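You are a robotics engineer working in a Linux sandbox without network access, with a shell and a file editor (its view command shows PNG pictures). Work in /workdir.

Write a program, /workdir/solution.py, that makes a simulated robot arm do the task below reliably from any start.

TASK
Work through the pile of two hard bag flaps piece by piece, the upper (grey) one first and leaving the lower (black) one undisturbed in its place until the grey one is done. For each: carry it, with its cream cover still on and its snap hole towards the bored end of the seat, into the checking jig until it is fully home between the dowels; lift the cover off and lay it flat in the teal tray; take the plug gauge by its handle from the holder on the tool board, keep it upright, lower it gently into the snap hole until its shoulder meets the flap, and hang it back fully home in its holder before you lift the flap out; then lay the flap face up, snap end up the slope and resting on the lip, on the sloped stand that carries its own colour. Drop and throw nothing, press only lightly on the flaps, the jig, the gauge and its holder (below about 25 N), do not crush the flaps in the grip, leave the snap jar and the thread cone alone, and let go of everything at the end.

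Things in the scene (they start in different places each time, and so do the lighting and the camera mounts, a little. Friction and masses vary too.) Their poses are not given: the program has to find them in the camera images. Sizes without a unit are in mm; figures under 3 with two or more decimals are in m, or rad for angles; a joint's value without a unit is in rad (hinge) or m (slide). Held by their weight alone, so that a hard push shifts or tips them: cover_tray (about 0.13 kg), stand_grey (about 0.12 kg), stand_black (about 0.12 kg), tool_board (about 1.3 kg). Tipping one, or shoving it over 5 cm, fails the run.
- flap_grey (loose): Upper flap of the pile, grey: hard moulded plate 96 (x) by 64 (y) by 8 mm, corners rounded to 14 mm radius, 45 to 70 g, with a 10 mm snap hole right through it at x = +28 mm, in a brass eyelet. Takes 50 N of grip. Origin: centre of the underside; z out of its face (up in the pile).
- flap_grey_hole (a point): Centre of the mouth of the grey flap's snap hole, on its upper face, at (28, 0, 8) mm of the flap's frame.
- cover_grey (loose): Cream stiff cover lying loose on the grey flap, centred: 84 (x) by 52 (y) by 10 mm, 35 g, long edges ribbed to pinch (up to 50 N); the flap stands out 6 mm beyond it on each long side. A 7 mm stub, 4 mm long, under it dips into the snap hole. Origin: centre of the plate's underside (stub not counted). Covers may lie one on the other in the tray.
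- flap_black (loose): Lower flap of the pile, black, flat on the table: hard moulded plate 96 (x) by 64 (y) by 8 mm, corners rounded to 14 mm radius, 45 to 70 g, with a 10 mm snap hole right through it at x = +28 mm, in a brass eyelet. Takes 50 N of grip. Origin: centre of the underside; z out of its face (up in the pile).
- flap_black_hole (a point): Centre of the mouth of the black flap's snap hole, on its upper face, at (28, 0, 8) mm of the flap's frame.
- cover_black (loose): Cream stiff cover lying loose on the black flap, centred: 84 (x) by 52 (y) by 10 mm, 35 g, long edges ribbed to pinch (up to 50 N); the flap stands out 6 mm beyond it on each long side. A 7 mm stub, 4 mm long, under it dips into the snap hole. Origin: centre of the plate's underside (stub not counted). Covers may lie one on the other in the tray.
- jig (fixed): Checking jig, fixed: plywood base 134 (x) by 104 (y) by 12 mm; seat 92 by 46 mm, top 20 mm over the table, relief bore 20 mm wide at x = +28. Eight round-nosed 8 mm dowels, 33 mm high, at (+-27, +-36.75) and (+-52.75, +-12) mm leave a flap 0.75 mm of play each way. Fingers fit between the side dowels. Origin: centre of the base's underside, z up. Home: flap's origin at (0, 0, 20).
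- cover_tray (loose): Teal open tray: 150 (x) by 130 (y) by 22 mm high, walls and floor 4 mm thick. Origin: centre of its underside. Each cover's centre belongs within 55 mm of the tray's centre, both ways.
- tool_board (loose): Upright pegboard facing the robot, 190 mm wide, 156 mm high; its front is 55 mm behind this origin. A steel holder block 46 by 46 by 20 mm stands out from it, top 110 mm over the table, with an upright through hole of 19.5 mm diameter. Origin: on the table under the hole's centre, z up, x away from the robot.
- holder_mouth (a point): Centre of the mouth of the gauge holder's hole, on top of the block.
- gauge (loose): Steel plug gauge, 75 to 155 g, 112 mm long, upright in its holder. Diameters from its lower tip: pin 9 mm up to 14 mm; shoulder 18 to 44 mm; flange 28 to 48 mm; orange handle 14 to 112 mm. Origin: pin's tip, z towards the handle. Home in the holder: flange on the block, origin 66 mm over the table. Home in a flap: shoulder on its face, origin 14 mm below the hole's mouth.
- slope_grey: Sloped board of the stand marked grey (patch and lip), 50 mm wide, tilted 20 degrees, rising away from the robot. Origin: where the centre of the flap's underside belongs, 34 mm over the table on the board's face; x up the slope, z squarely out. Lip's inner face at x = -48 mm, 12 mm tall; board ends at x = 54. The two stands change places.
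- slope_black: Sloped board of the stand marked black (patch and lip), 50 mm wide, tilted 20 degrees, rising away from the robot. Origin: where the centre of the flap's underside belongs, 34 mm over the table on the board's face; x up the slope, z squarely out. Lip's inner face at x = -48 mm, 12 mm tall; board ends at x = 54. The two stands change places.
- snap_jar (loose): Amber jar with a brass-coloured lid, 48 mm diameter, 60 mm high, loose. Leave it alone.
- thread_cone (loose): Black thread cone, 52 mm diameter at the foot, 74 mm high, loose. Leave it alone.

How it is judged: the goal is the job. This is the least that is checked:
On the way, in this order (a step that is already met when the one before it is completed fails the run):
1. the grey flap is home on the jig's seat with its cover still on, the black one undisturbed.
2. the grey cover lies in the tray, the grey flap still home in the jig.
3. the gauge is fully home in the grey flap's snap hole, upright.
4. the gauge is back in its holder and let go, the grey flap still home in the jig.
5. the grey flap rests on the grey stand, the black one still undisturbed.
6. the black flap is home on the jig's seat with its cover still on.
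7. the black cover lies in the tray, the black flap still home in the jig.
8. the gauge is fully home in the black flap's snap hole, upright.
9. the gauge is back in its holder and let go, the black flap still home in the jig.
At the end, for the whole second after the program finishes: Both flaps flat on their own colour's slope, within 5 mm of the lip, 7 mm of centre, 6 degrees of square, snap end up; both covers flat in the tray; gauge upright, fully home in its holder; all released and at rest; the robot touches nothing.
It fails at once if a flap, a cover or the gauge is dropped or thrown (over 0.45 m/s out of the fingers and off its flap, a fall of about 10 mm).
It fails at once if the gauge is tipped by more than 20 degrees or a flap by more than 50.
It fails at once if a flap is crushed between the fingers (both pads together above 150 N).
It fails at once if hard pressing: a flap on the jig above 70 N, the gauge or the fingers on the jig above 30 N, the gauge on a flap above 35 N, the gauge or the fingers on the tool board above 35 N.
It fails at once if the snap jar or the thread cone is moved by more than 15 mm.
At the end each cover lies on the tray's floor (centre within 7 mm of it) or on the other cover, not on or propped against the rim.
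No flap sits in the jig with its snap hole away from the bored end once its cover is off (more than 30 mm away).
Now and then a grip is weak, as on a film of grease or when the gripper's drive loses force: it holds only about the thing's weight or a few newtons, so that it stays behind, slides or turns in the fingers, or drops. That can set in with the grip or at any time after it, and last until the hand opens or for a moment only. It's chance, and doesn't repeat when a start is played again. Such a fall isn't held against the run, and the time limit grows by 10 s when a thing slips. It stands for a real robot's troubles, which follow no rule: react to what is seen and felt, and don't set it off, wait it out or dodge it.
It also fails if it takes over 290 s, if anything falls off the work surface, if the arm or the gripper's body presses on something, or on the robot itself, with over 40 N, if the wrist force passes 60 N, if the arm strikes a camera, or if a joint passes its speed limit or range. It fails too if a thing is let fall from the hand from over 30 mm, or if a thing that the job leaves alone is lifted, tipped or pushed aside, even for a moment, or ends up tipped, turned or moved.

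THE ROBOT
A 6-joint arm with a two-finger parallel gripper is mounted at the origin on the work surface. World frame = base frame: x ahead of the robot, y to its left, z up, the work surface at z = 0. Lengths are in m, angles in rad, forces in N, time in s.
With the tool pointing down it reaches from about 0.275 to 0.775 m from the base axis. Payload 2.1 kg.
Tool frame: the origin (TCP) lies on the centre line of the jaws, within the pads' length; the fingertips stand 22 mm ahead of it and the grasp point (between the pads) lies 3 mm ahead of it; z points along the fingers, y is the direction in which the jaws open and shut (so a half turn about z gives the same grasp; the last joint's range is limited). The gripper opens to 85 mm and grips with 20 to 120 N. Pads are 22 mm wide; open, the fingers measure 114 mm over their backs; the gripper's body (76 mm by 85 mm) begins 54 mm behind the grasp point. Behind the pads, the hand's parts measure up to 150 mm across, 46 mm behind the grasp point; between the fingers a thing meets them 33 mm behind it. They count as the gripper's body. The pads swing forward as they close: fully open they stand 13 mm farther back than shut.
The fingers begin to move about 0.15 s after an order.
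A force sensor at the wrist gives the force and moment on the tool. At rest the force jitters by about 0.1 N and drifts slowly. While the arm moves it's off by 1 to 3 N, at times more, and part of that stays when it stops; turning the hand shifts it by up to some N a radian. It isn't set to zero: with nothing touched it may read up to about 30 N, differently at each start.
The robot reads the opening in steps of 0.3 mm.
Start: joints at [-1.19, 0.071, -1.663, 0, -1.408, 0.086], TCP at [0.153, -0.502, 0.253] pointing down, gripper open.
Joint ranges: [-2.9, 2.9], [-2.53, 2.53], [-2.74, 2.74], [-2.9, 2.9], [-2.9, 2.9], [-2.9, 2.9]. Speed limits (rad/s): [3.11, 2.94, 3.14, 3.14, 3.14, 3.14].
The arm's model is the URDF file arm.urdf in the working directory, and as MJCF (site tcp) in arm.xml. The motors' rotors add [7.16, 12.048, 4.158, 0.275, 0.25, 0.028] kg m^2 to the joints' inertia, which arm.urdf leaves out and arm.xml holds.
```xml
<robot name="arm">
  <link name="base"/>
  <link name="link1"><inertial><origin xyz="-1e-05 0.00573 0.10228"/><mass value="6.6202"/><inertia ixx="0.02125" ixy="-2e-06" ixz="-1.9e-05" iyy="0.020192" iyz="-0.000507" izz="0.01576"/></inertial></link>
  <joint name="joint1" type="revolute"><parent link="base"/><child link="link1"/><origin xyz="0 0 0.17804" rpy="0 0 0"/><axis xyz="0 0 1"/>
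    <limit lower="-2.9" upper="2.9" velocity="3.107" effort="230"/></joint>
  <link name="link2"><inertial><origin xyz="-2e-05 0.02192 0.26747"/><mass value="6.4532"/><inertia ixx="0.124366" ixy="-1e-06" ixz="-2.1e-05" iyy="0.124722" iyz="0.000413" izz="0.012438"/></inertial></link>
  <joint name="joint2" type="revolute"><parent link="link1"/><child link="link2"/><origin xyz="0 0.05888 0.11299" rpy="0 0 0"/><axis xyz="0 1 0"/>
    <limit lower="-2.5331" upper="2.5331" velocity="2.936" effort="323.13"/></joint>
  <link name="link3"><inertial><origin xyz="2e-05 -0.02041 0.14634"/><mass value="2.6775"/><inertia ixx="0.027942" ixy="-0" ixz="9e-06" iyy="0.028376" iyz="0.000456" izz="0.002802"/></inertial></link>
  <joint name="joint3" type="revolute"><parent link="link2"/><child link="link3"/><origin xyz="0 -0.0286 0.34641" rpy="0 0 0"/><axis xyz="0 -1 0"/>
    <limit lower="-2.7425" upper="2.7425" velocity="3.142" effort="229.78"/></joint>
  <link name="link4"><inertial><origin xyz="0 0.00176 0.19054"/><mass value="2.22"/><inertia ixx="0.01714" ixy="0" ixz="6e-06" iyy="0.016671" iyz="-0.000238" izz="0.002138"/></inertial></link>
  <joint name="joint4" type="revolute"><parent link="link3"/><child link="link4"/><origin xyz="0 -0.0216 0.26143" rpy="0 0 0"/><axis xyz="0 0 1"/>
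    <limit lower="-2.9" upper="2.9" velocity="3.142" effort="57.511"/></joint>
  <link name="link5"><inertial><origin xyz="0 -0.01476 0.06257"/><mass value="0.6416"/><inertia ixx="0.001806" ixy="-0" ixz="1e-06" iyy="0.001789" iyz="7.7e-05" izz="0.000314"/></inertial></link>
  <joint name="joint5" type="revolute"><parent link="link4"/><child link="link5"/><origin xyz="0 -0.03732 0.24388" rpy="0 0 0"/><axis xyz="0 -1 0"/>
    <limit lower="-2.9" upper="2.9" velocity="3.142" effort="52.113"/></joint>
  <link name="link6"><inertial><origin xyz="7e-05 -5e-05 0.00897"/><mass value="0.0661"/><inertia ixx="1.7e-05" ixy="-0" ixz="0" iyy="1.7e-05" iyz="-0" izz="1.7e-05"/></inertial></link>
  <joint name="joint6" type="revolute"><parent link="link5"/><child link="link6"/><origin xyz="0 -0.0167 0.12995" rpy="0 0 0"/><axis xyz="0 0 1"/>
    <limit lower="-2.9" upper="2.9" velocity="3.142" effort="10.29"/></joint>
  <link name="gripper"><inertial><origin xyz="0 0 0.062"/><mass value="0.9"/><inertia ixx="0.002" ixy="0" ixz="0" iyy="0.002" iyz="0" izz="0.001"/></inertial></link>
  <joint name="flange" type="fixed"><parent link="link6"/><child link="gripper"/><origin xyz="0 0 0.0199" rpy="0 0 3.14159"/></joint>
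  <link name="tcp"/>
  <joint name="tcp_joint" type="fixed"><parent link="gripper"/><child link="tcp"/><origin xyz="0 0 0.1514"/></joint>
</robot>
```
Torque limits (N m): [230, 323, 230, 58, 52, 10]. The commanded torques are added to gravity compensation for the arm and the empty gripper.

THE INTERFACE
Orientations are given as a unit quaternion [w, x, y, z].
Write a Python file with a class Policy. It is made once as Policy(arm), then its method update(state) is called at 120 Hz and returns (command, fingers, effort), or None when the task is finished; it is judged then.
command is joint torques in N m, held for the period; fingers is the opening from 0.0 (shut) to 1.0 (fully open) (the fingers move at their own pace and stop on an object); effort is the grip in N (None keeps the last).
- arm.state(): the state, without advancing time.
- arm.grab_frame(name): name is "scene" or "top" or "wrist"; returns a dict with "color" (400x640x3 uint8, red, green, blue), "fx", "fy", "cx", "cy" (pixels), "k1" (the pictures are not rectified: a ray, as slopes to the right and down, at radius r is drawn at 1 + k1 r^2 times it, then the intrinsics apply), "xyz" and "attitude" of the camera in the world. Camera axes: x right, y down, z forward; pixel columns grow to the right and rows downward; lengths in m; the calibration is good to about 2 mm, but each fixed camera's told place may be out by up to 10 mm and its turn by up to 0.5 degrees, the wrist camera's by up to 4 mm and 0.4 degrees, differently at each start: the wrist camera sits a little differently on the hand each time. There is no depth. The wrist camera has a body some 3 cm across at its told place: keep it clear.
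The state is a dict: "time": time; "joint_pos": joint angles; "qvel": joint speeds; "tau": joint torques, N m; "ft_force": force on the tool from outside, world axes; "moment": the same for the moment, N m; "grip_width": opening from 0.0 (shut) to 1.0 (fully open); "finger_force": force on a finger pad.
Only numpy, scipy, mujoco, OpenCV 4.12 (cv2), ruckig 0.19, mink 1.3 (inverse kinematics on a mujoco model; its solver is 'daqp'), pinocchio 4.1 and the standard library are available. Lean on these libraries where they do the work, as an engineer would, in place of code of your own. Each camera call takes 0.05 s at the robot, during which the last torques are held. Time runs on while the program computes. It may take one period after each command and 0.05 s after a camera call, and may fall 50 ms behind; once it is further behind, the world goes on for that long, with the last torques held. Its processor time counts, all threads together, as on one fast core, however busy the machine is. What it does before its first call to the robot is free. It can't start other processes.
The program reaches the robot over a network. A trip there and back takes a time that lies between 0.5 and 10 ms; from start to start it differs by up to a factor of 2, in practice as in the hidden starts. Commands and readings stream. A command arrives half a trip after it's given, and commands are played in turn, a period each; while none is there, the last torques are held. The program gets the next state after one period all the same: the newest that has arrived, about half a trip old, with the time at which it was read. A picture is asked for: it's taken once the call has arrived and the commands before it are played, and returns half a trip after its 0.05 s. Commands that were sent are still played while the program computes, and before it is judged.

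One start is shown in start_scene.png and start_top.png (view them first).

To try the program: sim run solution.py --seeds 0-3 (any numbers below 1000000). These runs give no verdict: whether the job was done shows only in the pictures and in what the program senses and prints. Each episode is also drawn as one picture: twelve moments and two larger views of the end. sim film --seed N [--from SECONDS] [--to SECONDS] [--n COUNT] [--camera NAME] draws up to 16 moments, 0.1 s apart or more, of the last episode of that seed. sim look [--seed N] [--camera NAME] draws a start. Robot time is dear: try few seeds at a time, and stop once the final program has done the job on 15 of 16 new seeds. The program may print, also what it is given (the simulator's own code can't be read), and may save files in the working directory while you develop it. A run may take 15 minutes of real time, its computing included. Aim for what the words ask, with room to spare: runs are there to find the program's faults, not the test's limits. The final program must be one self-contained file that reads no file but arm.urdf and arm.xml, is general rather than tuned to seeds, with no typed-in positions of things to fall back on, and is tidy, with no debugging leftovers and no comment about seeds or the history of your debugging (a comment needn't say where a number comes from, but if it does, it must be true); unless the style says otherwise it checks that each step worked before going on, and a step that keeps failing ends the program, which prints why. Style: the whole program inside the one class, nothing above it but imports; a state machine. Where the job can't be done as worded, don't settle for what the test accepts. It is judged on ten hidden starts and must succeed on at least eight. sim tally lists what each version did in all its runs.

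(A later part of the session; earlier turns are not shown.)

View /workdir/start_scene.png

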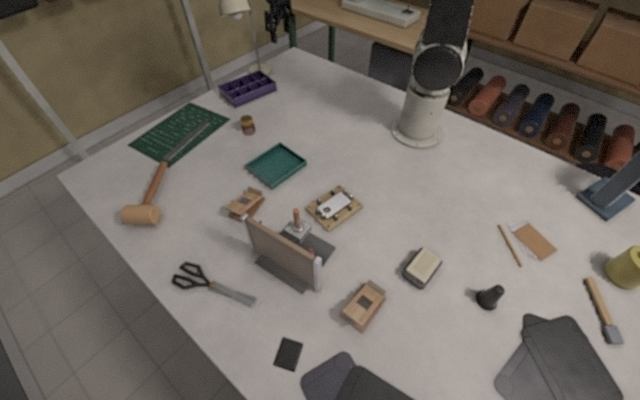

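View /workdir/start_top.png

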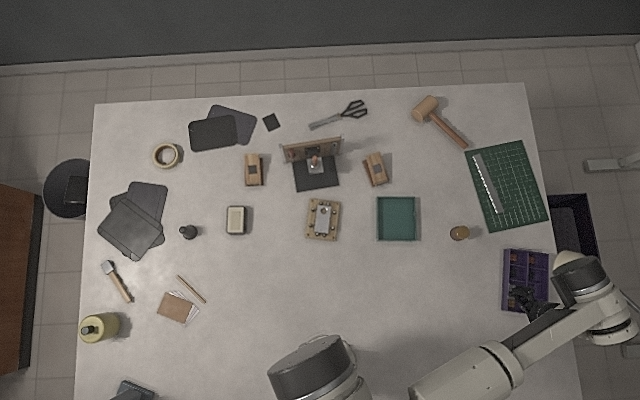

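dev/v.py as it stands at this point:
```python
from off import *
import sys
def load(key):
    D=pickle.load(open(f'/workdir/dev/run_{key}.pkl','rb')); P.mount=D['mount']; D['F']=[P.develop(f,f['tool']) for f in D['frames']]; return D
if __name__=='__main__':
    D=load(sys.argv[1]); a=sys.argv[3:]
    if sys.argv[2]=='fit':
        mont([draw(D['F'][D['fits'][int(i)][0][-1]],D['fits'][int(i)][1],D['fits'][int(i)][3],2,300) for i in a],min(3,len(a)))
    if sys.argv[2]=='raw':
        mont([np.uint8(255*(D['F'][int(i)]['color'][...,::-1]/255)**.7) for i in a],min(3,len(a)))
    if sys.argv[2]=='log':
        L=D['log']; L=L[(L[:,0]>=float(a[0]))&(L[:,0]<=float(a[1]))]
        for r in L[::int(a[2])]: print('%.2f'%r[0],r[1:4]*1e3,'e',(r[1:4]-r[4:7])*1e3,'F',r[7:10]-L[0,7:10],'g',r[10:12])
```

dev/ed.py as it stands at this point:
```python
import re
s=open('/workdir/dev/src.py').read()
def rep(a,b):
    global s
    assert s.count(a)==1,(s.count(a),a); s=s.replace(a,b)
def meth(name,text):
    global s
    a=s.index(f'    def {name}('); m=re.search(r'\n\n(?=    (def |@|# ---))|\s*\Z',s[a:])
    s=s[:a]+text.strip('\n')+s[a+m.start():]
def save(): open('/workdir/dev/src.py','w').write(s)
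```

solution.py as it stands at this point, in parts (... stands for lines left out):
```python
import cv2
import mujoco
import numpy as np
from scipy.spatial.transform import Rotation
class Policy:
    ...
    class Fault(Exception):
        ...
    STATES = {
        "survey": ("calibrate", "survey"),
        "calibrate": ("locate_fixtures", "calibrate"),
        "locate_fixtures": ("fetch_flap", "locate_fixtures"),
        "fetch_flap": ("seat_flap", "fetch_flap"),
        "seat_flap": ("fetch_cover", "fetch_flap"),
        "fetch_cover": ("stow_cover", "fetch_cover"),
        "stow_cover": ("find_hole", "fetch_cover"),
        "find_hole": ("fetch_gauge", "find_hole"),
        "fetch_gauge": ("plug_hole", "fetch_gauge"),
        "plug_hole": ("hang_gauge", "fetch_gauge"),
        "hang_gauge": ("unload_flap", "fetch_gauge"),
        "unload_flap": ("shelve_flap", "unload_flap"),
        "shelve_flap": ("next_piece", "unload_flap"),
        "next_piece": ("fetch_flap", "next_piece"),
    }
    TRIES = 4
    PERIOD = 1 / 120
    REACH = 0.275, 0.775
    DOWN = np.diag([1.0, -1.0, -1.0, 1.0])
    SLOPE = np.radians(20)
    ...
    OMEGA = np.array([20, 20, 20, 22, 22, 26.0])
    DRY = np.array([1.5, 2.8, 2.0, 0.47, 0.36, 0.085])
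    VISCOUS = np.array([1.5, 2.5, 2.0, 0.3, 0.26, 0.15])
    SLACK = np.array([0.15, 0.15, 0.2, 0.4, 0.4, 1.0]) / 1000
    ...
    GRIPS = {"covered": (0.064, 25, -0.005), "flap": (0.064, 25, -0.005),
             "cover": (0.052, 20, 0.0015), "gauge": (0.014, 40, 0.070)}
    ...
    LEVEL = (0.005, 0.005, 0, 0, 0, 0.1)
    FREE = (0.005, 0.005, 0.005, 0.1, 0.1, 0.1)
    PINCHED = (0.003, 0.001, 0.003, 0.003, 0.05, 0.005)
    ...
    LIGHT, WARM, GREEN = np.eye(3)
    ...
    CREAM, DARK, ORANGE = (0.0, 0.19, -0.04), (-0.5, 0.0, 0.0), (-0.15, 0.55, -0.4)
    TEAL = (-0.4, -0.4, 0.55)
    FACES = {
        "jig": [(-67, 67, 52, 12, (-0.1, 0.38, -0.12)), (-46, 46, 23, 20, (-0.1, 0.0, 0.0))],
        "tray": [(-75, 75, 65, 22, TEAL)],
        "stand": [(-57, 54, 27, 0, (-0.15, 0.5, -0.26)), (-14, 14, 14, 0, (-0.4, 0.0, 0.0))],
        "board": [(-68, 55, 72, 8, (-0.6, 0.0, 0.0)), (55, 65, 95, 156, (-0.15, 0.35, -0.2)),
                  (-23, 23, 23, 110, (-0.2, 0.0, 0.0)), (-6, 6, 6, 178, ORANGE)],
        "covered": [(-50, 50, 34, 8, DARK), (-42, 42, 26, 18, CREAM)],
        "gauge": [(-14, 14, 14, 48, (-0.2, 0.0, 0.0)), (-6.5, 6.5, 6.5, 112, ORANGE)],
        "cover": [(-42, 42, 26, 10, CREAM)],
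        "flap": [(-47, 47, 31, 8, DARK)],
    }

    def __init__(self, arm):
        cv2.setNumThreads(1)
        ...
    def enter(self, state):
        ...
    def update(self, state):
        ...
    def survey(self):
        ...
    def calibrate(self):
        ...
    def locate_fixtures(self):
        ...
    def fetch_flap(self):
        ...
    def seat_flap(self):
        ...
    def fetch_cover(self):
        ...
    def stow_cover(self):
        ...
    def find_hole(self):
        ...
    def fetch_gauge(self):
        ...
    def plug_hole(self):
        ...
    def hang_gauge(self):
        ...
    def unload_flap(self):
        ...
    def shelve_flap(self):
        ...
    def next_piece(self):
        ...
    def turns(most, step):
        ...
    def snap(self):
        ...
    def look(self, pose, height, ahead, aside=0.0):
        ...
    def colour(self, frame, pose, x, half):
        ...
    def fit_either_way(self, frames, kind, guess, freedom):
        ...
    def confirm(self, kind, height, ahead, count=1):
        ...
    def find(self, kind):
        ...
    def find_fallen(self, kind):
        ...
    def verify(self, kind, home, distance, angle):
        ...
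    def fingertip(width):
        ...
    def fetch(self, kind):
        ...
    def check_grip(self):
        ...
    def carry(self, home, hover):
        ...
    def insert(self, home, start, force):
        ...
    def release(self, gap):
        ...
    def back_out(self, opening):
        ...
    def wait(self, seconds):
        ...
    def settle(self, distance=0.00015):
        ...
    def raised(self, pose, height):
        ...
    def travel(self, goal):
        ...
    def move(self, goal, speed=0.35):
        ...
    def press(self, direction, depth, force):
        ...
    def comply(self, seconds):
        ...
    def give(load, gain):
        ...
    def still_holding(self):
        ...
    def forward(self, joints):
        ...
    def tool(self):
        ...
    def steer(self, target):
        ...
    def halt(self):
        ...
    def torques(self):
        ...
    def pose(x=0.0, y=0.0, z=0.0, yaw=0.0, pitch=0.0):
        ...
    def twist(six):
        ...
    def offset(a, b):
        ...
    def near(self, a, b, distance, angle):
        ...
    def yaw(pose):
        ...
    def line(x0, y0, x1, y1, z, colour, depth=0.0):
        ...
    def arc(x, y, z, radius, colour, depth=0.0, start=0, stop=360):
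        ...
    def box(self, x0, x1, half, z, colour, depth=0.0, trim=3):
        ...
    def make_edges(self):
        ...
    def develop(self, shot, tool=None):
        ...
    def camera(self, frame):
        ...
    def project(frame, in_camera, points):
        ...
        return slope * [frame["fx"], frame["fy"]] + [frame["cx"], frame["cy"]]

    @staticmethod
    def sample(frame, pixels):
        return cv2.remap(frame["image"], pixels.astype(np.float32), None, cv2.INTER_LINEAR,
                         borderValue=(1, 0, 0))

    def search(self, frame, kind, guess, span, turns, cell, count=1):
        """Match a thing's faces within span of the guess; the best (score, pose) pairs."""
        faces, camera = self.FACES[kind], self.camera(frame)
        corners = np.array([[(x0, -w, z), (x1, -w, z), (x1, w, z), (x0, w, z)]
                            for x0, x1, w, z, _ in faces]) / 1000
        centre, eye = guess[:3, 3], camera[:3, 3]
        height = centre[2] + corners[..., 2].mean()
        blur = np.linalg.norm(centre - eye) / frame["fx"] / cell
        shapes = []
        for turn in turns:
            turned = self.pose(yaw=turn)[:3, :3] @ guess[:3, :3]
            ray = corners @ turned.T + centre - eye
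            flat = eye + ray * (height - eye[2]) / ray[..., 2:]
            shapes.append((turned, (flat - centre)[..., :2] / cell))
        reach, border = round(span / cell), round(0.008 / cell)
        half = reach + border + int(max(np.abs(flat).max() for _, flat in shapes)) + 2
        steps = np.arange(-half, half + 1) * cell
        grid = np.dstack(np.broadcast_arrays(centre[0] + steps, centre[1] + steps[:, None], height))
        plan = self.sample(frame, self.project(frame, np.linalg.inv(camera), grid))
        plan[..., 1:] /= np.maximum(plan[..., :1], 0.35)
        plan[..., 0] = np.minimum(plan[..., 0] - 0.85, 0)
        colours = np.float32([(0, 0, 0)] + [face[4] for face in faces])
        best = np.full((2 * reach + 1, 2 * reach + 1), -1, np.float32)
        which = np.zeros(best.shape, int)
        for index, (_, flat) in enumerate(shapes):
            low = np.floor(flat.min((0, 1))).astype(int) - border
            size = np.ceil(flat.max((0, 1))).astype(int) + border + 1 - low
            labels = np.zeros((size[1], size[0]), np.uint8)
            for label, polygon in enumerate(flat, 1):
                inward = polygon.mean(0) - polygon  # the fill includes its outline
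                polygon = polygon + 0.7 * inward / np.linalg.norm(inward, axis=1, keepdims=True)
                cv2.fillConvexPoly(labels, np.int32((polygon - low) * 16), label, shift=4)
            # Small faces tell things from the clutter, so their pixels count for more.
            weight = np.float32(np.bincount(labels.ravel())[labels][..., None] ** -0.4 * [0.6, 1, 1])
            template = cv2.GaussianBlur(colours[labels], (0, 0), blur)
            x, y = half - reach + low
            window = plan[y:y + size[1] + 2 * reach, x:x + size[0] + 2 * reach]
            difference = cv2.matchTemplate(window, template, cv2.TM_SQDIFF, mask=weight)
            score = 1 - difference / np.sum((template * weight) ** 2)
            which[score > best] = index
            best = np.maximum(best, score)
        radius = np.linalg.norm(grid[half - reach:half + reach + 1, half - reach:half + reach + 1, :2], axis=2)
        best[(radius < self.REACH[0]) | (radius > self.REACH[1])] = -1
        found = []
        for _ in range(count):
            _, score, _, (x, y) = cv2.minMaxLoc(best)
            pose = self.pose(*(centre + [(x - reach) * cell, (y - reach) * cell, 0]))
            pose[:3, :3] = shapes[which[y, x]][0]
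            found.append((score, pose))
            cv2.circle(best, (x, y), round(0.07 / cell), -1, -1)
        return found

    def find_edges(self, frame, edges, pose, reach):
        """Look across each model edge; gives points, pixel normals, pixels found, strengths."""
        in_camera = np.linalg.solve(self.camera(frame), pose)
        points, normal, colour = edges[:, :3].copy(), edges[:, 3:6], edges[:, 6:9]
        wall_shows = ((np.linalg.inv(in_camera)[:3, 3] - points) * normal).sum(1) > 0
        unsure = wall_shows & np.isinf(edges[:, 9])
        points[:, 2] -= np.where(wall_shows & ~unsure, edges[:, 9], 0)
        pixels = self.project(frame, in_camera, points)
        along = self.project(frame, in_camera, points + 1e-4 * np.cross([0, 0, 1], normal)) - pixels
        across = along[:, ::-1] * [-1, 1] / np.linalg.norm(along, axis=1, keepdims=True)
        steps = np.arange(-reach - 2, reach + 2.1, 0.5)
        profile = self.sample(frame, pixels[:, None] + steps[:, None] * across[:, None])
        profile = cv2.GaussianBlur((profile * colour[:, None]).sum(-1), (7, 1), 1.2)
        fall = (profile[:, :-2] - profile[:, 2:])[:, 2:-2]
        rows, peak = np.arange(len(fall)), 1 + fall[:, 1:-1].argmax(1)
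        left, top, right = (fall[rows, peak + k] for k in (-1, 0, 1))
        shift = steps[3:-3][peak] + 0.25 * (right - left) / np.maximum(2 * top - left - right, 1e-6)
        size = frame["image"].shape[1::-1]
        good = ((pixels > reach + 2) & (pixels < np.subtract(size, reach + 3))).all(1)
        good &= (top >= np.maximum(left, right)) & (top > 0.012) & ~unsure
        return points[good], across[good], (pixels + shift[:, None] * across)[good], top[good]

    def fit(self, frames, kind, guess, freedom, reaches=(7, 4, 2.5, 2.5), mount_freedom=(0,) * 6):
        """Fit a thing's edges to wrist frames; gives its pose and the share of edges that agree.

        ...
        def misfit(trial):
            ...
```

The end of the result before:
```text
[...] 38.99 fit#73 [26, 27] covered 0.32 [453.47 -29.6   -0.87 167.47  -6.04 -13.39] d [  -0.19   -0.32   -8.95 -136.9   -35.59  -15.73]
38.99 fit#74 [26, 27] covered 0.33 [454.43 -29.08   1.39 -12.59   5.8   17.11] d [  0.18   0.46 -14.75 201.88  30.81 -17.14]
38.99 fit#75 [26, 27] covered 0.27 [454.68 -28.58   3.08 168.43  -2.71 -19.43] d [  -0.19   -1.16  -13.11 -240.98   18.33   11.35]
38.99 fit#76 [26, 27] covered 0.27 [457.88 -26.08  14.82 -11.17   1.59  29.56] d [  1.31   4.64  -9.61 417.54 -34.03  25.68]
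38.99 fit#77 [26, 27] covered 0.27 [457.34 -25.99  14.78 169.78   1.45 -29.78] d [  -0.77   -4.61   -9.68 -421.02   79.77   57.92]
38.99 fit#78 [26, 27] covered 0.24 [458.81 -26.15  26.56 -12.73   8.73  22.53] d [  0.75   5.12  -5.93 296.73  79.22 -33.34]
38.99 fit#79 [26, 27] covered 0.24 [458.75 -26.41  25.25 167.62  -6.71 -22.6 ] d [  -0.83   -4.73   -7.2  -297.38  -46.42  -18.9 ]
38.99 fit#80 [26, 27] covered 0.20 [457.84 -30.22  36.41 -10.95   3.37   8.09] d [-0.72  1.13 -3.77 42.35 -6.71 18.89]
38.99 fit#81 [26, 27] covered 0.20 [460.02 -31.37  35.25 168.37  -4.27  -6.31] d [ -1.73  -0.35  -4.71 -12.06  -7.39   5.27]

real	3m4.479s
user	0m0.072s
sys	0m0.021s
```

```bash
cd /workdir/dev; cp run_0.24586.pkl run_a.pkl; python3 v.py a log 19.2 20.0 5; python3 - <<'E'
from v import *
D=load('a'); ims=[]
for i in (13,16,21):
    f=D['F'][i]; g=lambda a:np.repeat(np.uint8(np.clip(a,0,255))[...,None],3,2)
    ims+=[f['color'][...,::-1],g(f['image'][...,0]*160),g(60+400*f['image'][...,1]/np.maximum(f['image'][...,0],.35))]
    p=D['fits'][8][3] if i==13 else D['at']['jig']@P.pose(z=.02)
    print(P.colour(f,p@P.pose(z=.018),.033,.005),P.colour(f,p@P.pose(z=.018),0,.01),P.colour(f,p@P.pose(z=.008),.046,.001))
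mont(ims,3)
E
```

View /workdir/pics/m.png

```text
19.20 [465.88 277.13  29.01] e [-0.01  0.05  0.08] F [0. 0. 0.] g [78.11  0.  ]
19.24 [465.89 277.12  29.02] e [-0.01  0.05  0.09] F [ 0.06  0.14 -0.05] g [78.11  0.  ]
19.28 [465.88 277.11  29.  ] e [-0.01  0.03  0.07] F [-0.04  0.04 -0.1 ] g [78.11  0.  ]
19.32 [465.88 277.1   29.02] e [-0.01  0.03  0.08] F [ 0.02 -0.01 -0.09] g [78.11  0.  ]
19.37 [465.87 277.11  29.01] e [-0.03  0.03  0.08] F [ 0.05 -0.12 -0.29] g [74.5  0. ]
19.41 [465.88 277.11  29.01] e [-0.02  0.03  0.08] F [ 0.13  0.06 -0.07] g [68.83  0.  ]
19.45 [465.89 277.11  29.02] e [0.   0.04 0.09] F [ 0.12 -0.19 -0.08] g [65.48  0.  ]
19.49 [465.88 277.11  29.01] e [-0.01  0.03  0.08] F [ 0.2  -0.01 -0.08] g [64.7  0. ]
19.53 [465.89 277.13  29.03] e [-0.01  0.05  0.09] F [ 0.22  0.01 -0.05] g [64.19  0.  ]
19.57 [465.87 277.11  29.01] e [-0.02  0.04  0.08] F [ 0.16  0.05 -0.07] g [63.93  0.  ]
19.62 [465.94 277.14  29.09] e [0.05 0.07 0.11] F [-0.75  0.03  8.68] g [63.42 12.65]
19.66 [465.93 277.13  29.24] e [0.06 0.07 0.11] F [0.75 0.62 3.97] g [62.9  26.28]
19.70 [465.92 277.13  29.27] e [0.05 0.07 0.11] F [-0.38 -0.04  2.11] g [62.9  28.14]
19.74 [465.92 277.13  29.26] e [0.05 0.08 0.08] F [-0.73 -0.16  3.07] g [62.9  28.21]
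19.78 [465.93 277.13  29.28] e [0.06 0.08 0.07] F [-0.74 -0.08  3.09] g [62.9  28.21]
19.82 [465.91 277.13  29.26] e [0.06 0.09 0.02] F [-0.7  -0.04  3.04] g [62.9  28.21]
19.87 [465.91 277.15  29.28] e [0.06 0.11 0.01] F [-0.52 -0.03  2.  ] g [62.9  28.13]
19.91 [465.92 277.14  29.3 ] e [ 0.07  0.1  -0.25] F [-0.1  -0.05 -1.31] g [62.9  27.82]
19.95 [465.93 277.15  29.88] e [ 0.08  0.11 -0.85] F [-0.03  0.15 -1.8 ] g [62.9 27.8]
19.99 [465.83 277.07  31.62] e [-0.03  0.03 -1.44] F [-0.27 -0.14 -2.17] g [62.9 27.8]
[ 0.91  0.11 -0.03] [ 0.84  0.11 -0.03] [ 0.54  0.   -0.01]
[ 0.65  0.08 -0.03] [ 0.83  0.11 -0.03] [ 0.26  0.02 -0.01]
[ 0.65  0.08 -0.02] [ 0.84  0.11 -0.03] [ 0.26  0.02 -0.01]
```

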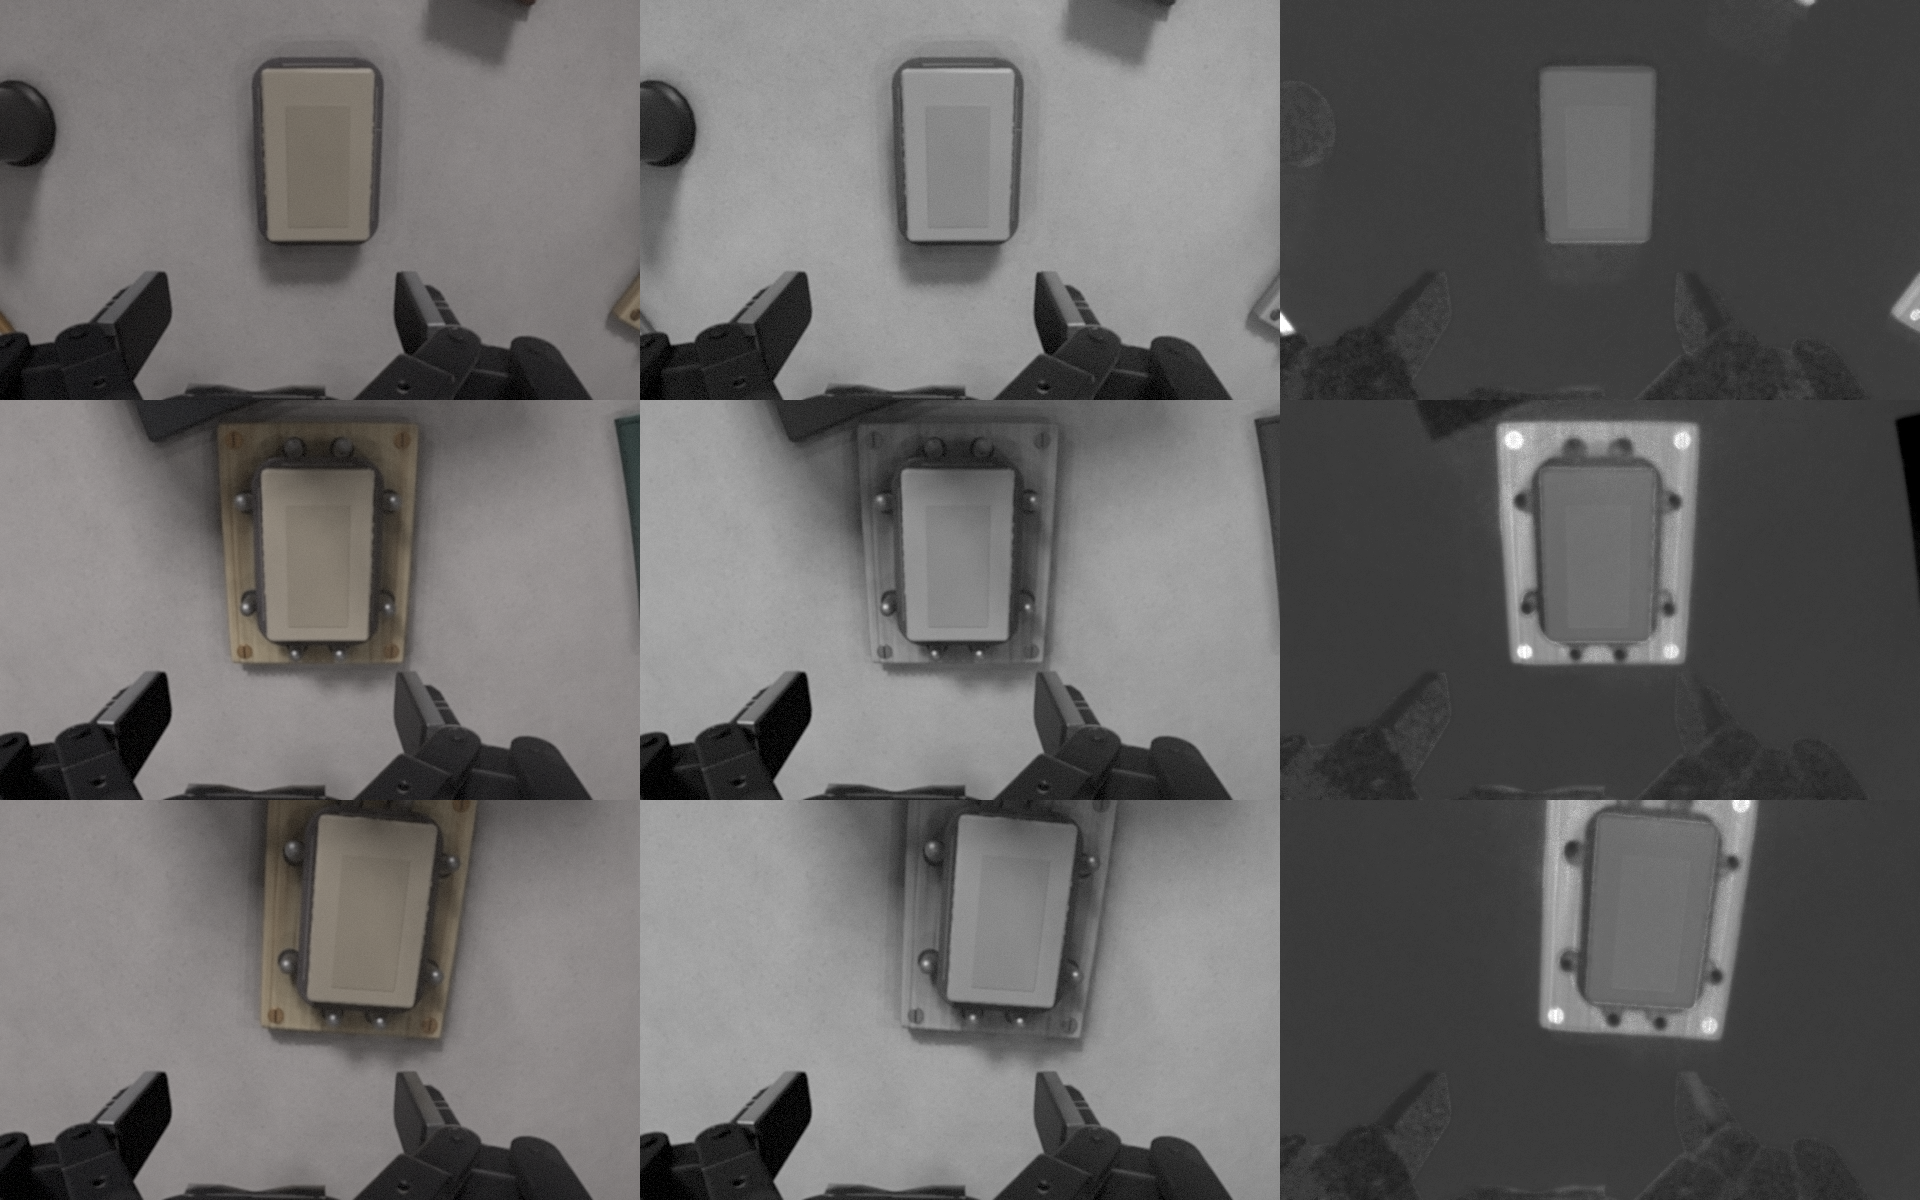

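```bash
cd /workdir/dev; python3 - <<'E'
from ed import *
meth('search','''
    def search(self, frame, kind, guess, span, turns, cell, count=1):
        """Slide and turn a thing's model over a plan view around a guess; the best (score, pose) pairs.

        The top camera's coarse picture is matched by faces, the wrist camera's by edges.
        """
        if frame["tool"] is None:
            match = self.match_faces
            points = np.array([corner for x0, x1, w, z, _ in self.FACES[kind]
                               for corner in ((x0, -w, z), (x1, -w, z), (x1, w, z), (x0, w, z))]) / 1000
        else:
            match, points = self.match_edges, self.edges[kind][:, :3]
        camera = self.camera(frame)
        centre, eye = guess[:3, 3], camera[:3, 3]
        height = centre[2] + points[:, 2].mean()
        attitudes = [self.pose(yaw=turn)[:3, :3] @ guess[:3, :3] for turn in turns]
        rays = np.array([points @ attitude.T + centre - eye for attitude in attitudes])
        shapes = (eye + rays * (height - eye[2]) / rays[..., 2:] - centre)[..., :2] / cell

        reach, border = round(span / cell), round(0.008 / cell)
        half = reach + border + int(np.abs(shapes).max()) + 2
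        steps = np.arange(-half, half + 1) * cell
        grid = np.dstack(np.broadcast_arrays(centre[0] + steps, centre[1] + steps[:, None], height))
        plan = self.sample(frame, self.project(frame, np.linalg.inv(camera), grid))
        pixel = np.linalg.norm(centre - eye) / frame["fx"] / cell
        scores = []
        for attitude, shape in zip(attitudes, shapes):
            low = np.floor(shape.min(0)).astype(int) - border
            columns, rows = np.ceil(shape.max(0)).astype(int) + border + 1 - low
            x, y = half - reach + low
            window = plan[y:y + rows + 2 * reach, x:x + columns + 2 * reach]
            scores.append(match(window, kind, shape - low, (rows, columns), attitude, pixel))

        best, which = np.max(scores, axis=0), np.argmax(scores, axis=0)
        places = grid[half - reach:half + reach + 1, half - reach:half + reach + 1, :2]
        radius = np.linalg.norm(places, axis=2)
        best[(radius < self.REACH[0]) | (radius > self.REACH[1])] = -1
        found = []
        for _ in range(count):
            _, score, _, (x, y) = cv2.minMaxLoc(best)
            pose = self.pose(*places[y, x], centre[2])
            pose[:3, :3] = attitudes[which[y, x]]
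            found.append((score, pose))
            cv2.circle(best, (x, y), min(round(0.07 / cell), reach // 4), -1, -1)
        return found

    def match_faces(self, window, kind, shape, size, attitude, pixel):
        """How well the colours agree, at each shift."""
        labels = np.zeros(size, np.uint8)
        for label, polygon in enumerate(shape.reshape(-1, 4, 2), 1):
            inward = polygon.mean(0) - polygon  # the fill includes its outline
            polygon = polygon + 0.7 * inward / np.linalg.norm(inward, axis=1, keepdims=True)
            cv2.fillConvexPoly(labels, np.int32(polygon * 16), label, shift=4)
        colours = np.float32([(0, 0, 0)] + [face[4] for face in self.FACES[kind]])
        template = cv2.GaussianBlur(colours[labels], (0, 0), pixel)
        # Small faces tell things from the clutter, so their pixels count for more.
        weight = np.float32(np.bincount(labels.ravel())[labels][..., None] ** -0.4 * [0.6, 1, 1])
        light = window[..., :1]
        seen = np.dstack([np.minimum(light - 0.85, 0), window[..., 1:] / np.maximum(light, 0.35)])
        return 1 - cv2.matchTemplate(seen, template, cv2.TM_SQDIFF, mask=weight) / np.sum((template * weight) ** 2)

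    def match_edges(self, window, kind, shape, size, attitude, pixel):
        """How well the picture's gradients line up with the edges, at each shift."""
        edges = self.edges[kind]
        channel = cv2.GaussianBlur(window @ np.float32(edges[0, 6:9]), (0, 0), max(pixel, 1.0))
        gradient = np.dstack(np.gradient(channel)[::-1])
        gradient /= np.linalg.norm(gradient, axis=2, keepdims=True) + 0.01
        inward = -(edges[:, 3:6] @ attitude.T)[:, :2] * np.sign(edges[:, 6:9] @ edges[0, 6:9])[:, None]
        template = np.zeros((*size, 2), np.float32)
        np.add.at(template, tuple(np.int32(shape.round()).T[::-1]), inward / len(edges))
        return cv2.matchTemplate(gradient, template, cv2.TM_CCORR)
''')
a=s.index('        "gauge": [(-14'); b=s.index("    }\n",a); import ed; ed.s=ed.s.replace(s[a:b],'')
save()
E
cat > t4.py <<'E'
from v import *
cv2.setNumThreads(1)
D=load('a'); seat=D['at']['jig']@P.pose(z=.02)
for i,kind,p in [(D['fits'][k][0][0],D['fits'][k][1],D['fits'][k][3]) for k in (2,3,4,5,6,7,8)]+[(16,'covered',seat),(21,'covered',seat),(20,'covered',seat),(20,'cover',seat@P.pose(z=.008)),(16,'flap',seat)]:
    t=time.time(); r=P.search(D['F'][i],kind,P.pose(.01,.01)@p,.03,P.turns(15,3),.001,2)
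    print(kind,round(time.time()-t,2),[(round(s,2),(P.offset(p,q)*1e3)[[0,1,5]]) for s,q in r]); q,sc=P.fit([D['F'][i]],kind,r[0][1],P.LEVEL); print('   ',sc,P.offset(p,q)*1e3,P.offset(p,P.fit([D['F'][i]],kind,q,P.FREE)[0])*1e3)
E
python3 t4.py
```

```text
jig 0.11 [(0.89, array([0., 0., 0.])), (0.48, array([  7.07,   0.28, -52.36]))]
    0.9571428571428572 [ 0.05  0.02  0.    0.    0.   -1.33] [ 0.51 -0.95  2.37  2.66  1.1  -1.3 ]
gauge 0.04 [(0.92, array([ -0.  ,  -0.  , 104.72])), (0.5, array([-12.62,  16.18, 104.72]))]
    0.8055555555555556 [ -0.14  -0.13   0.     0.     0.   104.75] [  0.03  -0.1   -1.06   0.85  -0.88 104.79]
stand 0.08 [(0.77, array([-0.91, -1.03, 49.2 ])), (0.44, array([-7.54,  0.79, -0.  ]))]
    0.7980769230769231 [ 0.15  0.    0.36 17.88  0.96 -3.03] [  0.63   0.06   1.43  40.78 -38.14   2.88]
stand 0.07 [(0.79, array([-0.92,  1.02,  0.  ])), (0.46, array([-7.52,  0.18,  0.  ]))]
    0.8653846153846154 [ 0.15  0.03  0.32  0.   -0.    0.14] [ -0.3   -0.05  -0.67 -13.12   2.57   0.85]
tray 0.15 [(0.66, array([0., 0., 0.])), (0.41, array([  0.32, -11.18,   0.  ]))]
    0.978021978021978 [-0.    0.01  0.    0.    0.   -0.01] [ -0.2   -0.18  -1.66 -10.04   2.86   0.04]
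covered 0.08 [(0.83, array([0., 0., 0.])), (0.48, array([-9.49, -0.07,  0.  ]))]
    0.9471830985915493 [ 0.   -0.    0.    0.    0.    0.02] [-0.23 -0.07 -0.51 -1.7  19.7  -1.26]
covered 0.08 [(0.83, array([0., 0., 0.])), (0.47, array([-9.49, -0.05,  0.  ]))]
    0.9366197183098591 [-0.    0.    0.    0.    0.   -0.01] [-0.29 -0.03 -0.92 -1.24 19.83 -1.64]
covered 0.07 [(0.78, array([0., 0., 0.])), (0.57, array([-13.15,  -0.37,   0.  ]))]
    0.8767605633802817 [-0.07  0.11  0.    0.    0.   -0.89] [ -0.17   0.62  -0.77  36.85 -12.36  -1.88]
covered 0.07 [(0.76, array([0., 0., 0.])), (0.52, array([-14.13,  -0.55,   0.  ]))]
    0.7852112676056338 [-0.07  0.22  0.    0.    0.   -2.03] [-0.43 -0.17 -1.24  7.37 36.29 -6.71]
covered 0.07 [(0.76, array([0., 0., 0.])), (0.49, array([-18.25,  -0.29,   0.  ]))]
    0.9295774647887324 [-0.07  0.2   0.    0.    0.   -4.09] [  0.14   0.87  -0.36  43.13 -23.09  -5.65]
cover 0.07 [(0.56, array([0., 0., 0.])), (0.39, array([-18.25,  -0.29,   0.  ]))]
    0.9295774647887324 [-0.06  0.19  0.    0.    0.   -3.96] [ -0.03   0.5   -0.36  40.13 -25.1   -5.61]
flap 0.08 [(0.51, array([ 8.86, -9.56,  0.  ])), (0.48, array([ 26.49, -11.42,   0.  ]))]
    0.46153846153846156 [  9.16  -8.96   0.     0.     0.   -12.85] [  8.66  -8.86   0.92  -8.66 -64.83  -1.42]
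```

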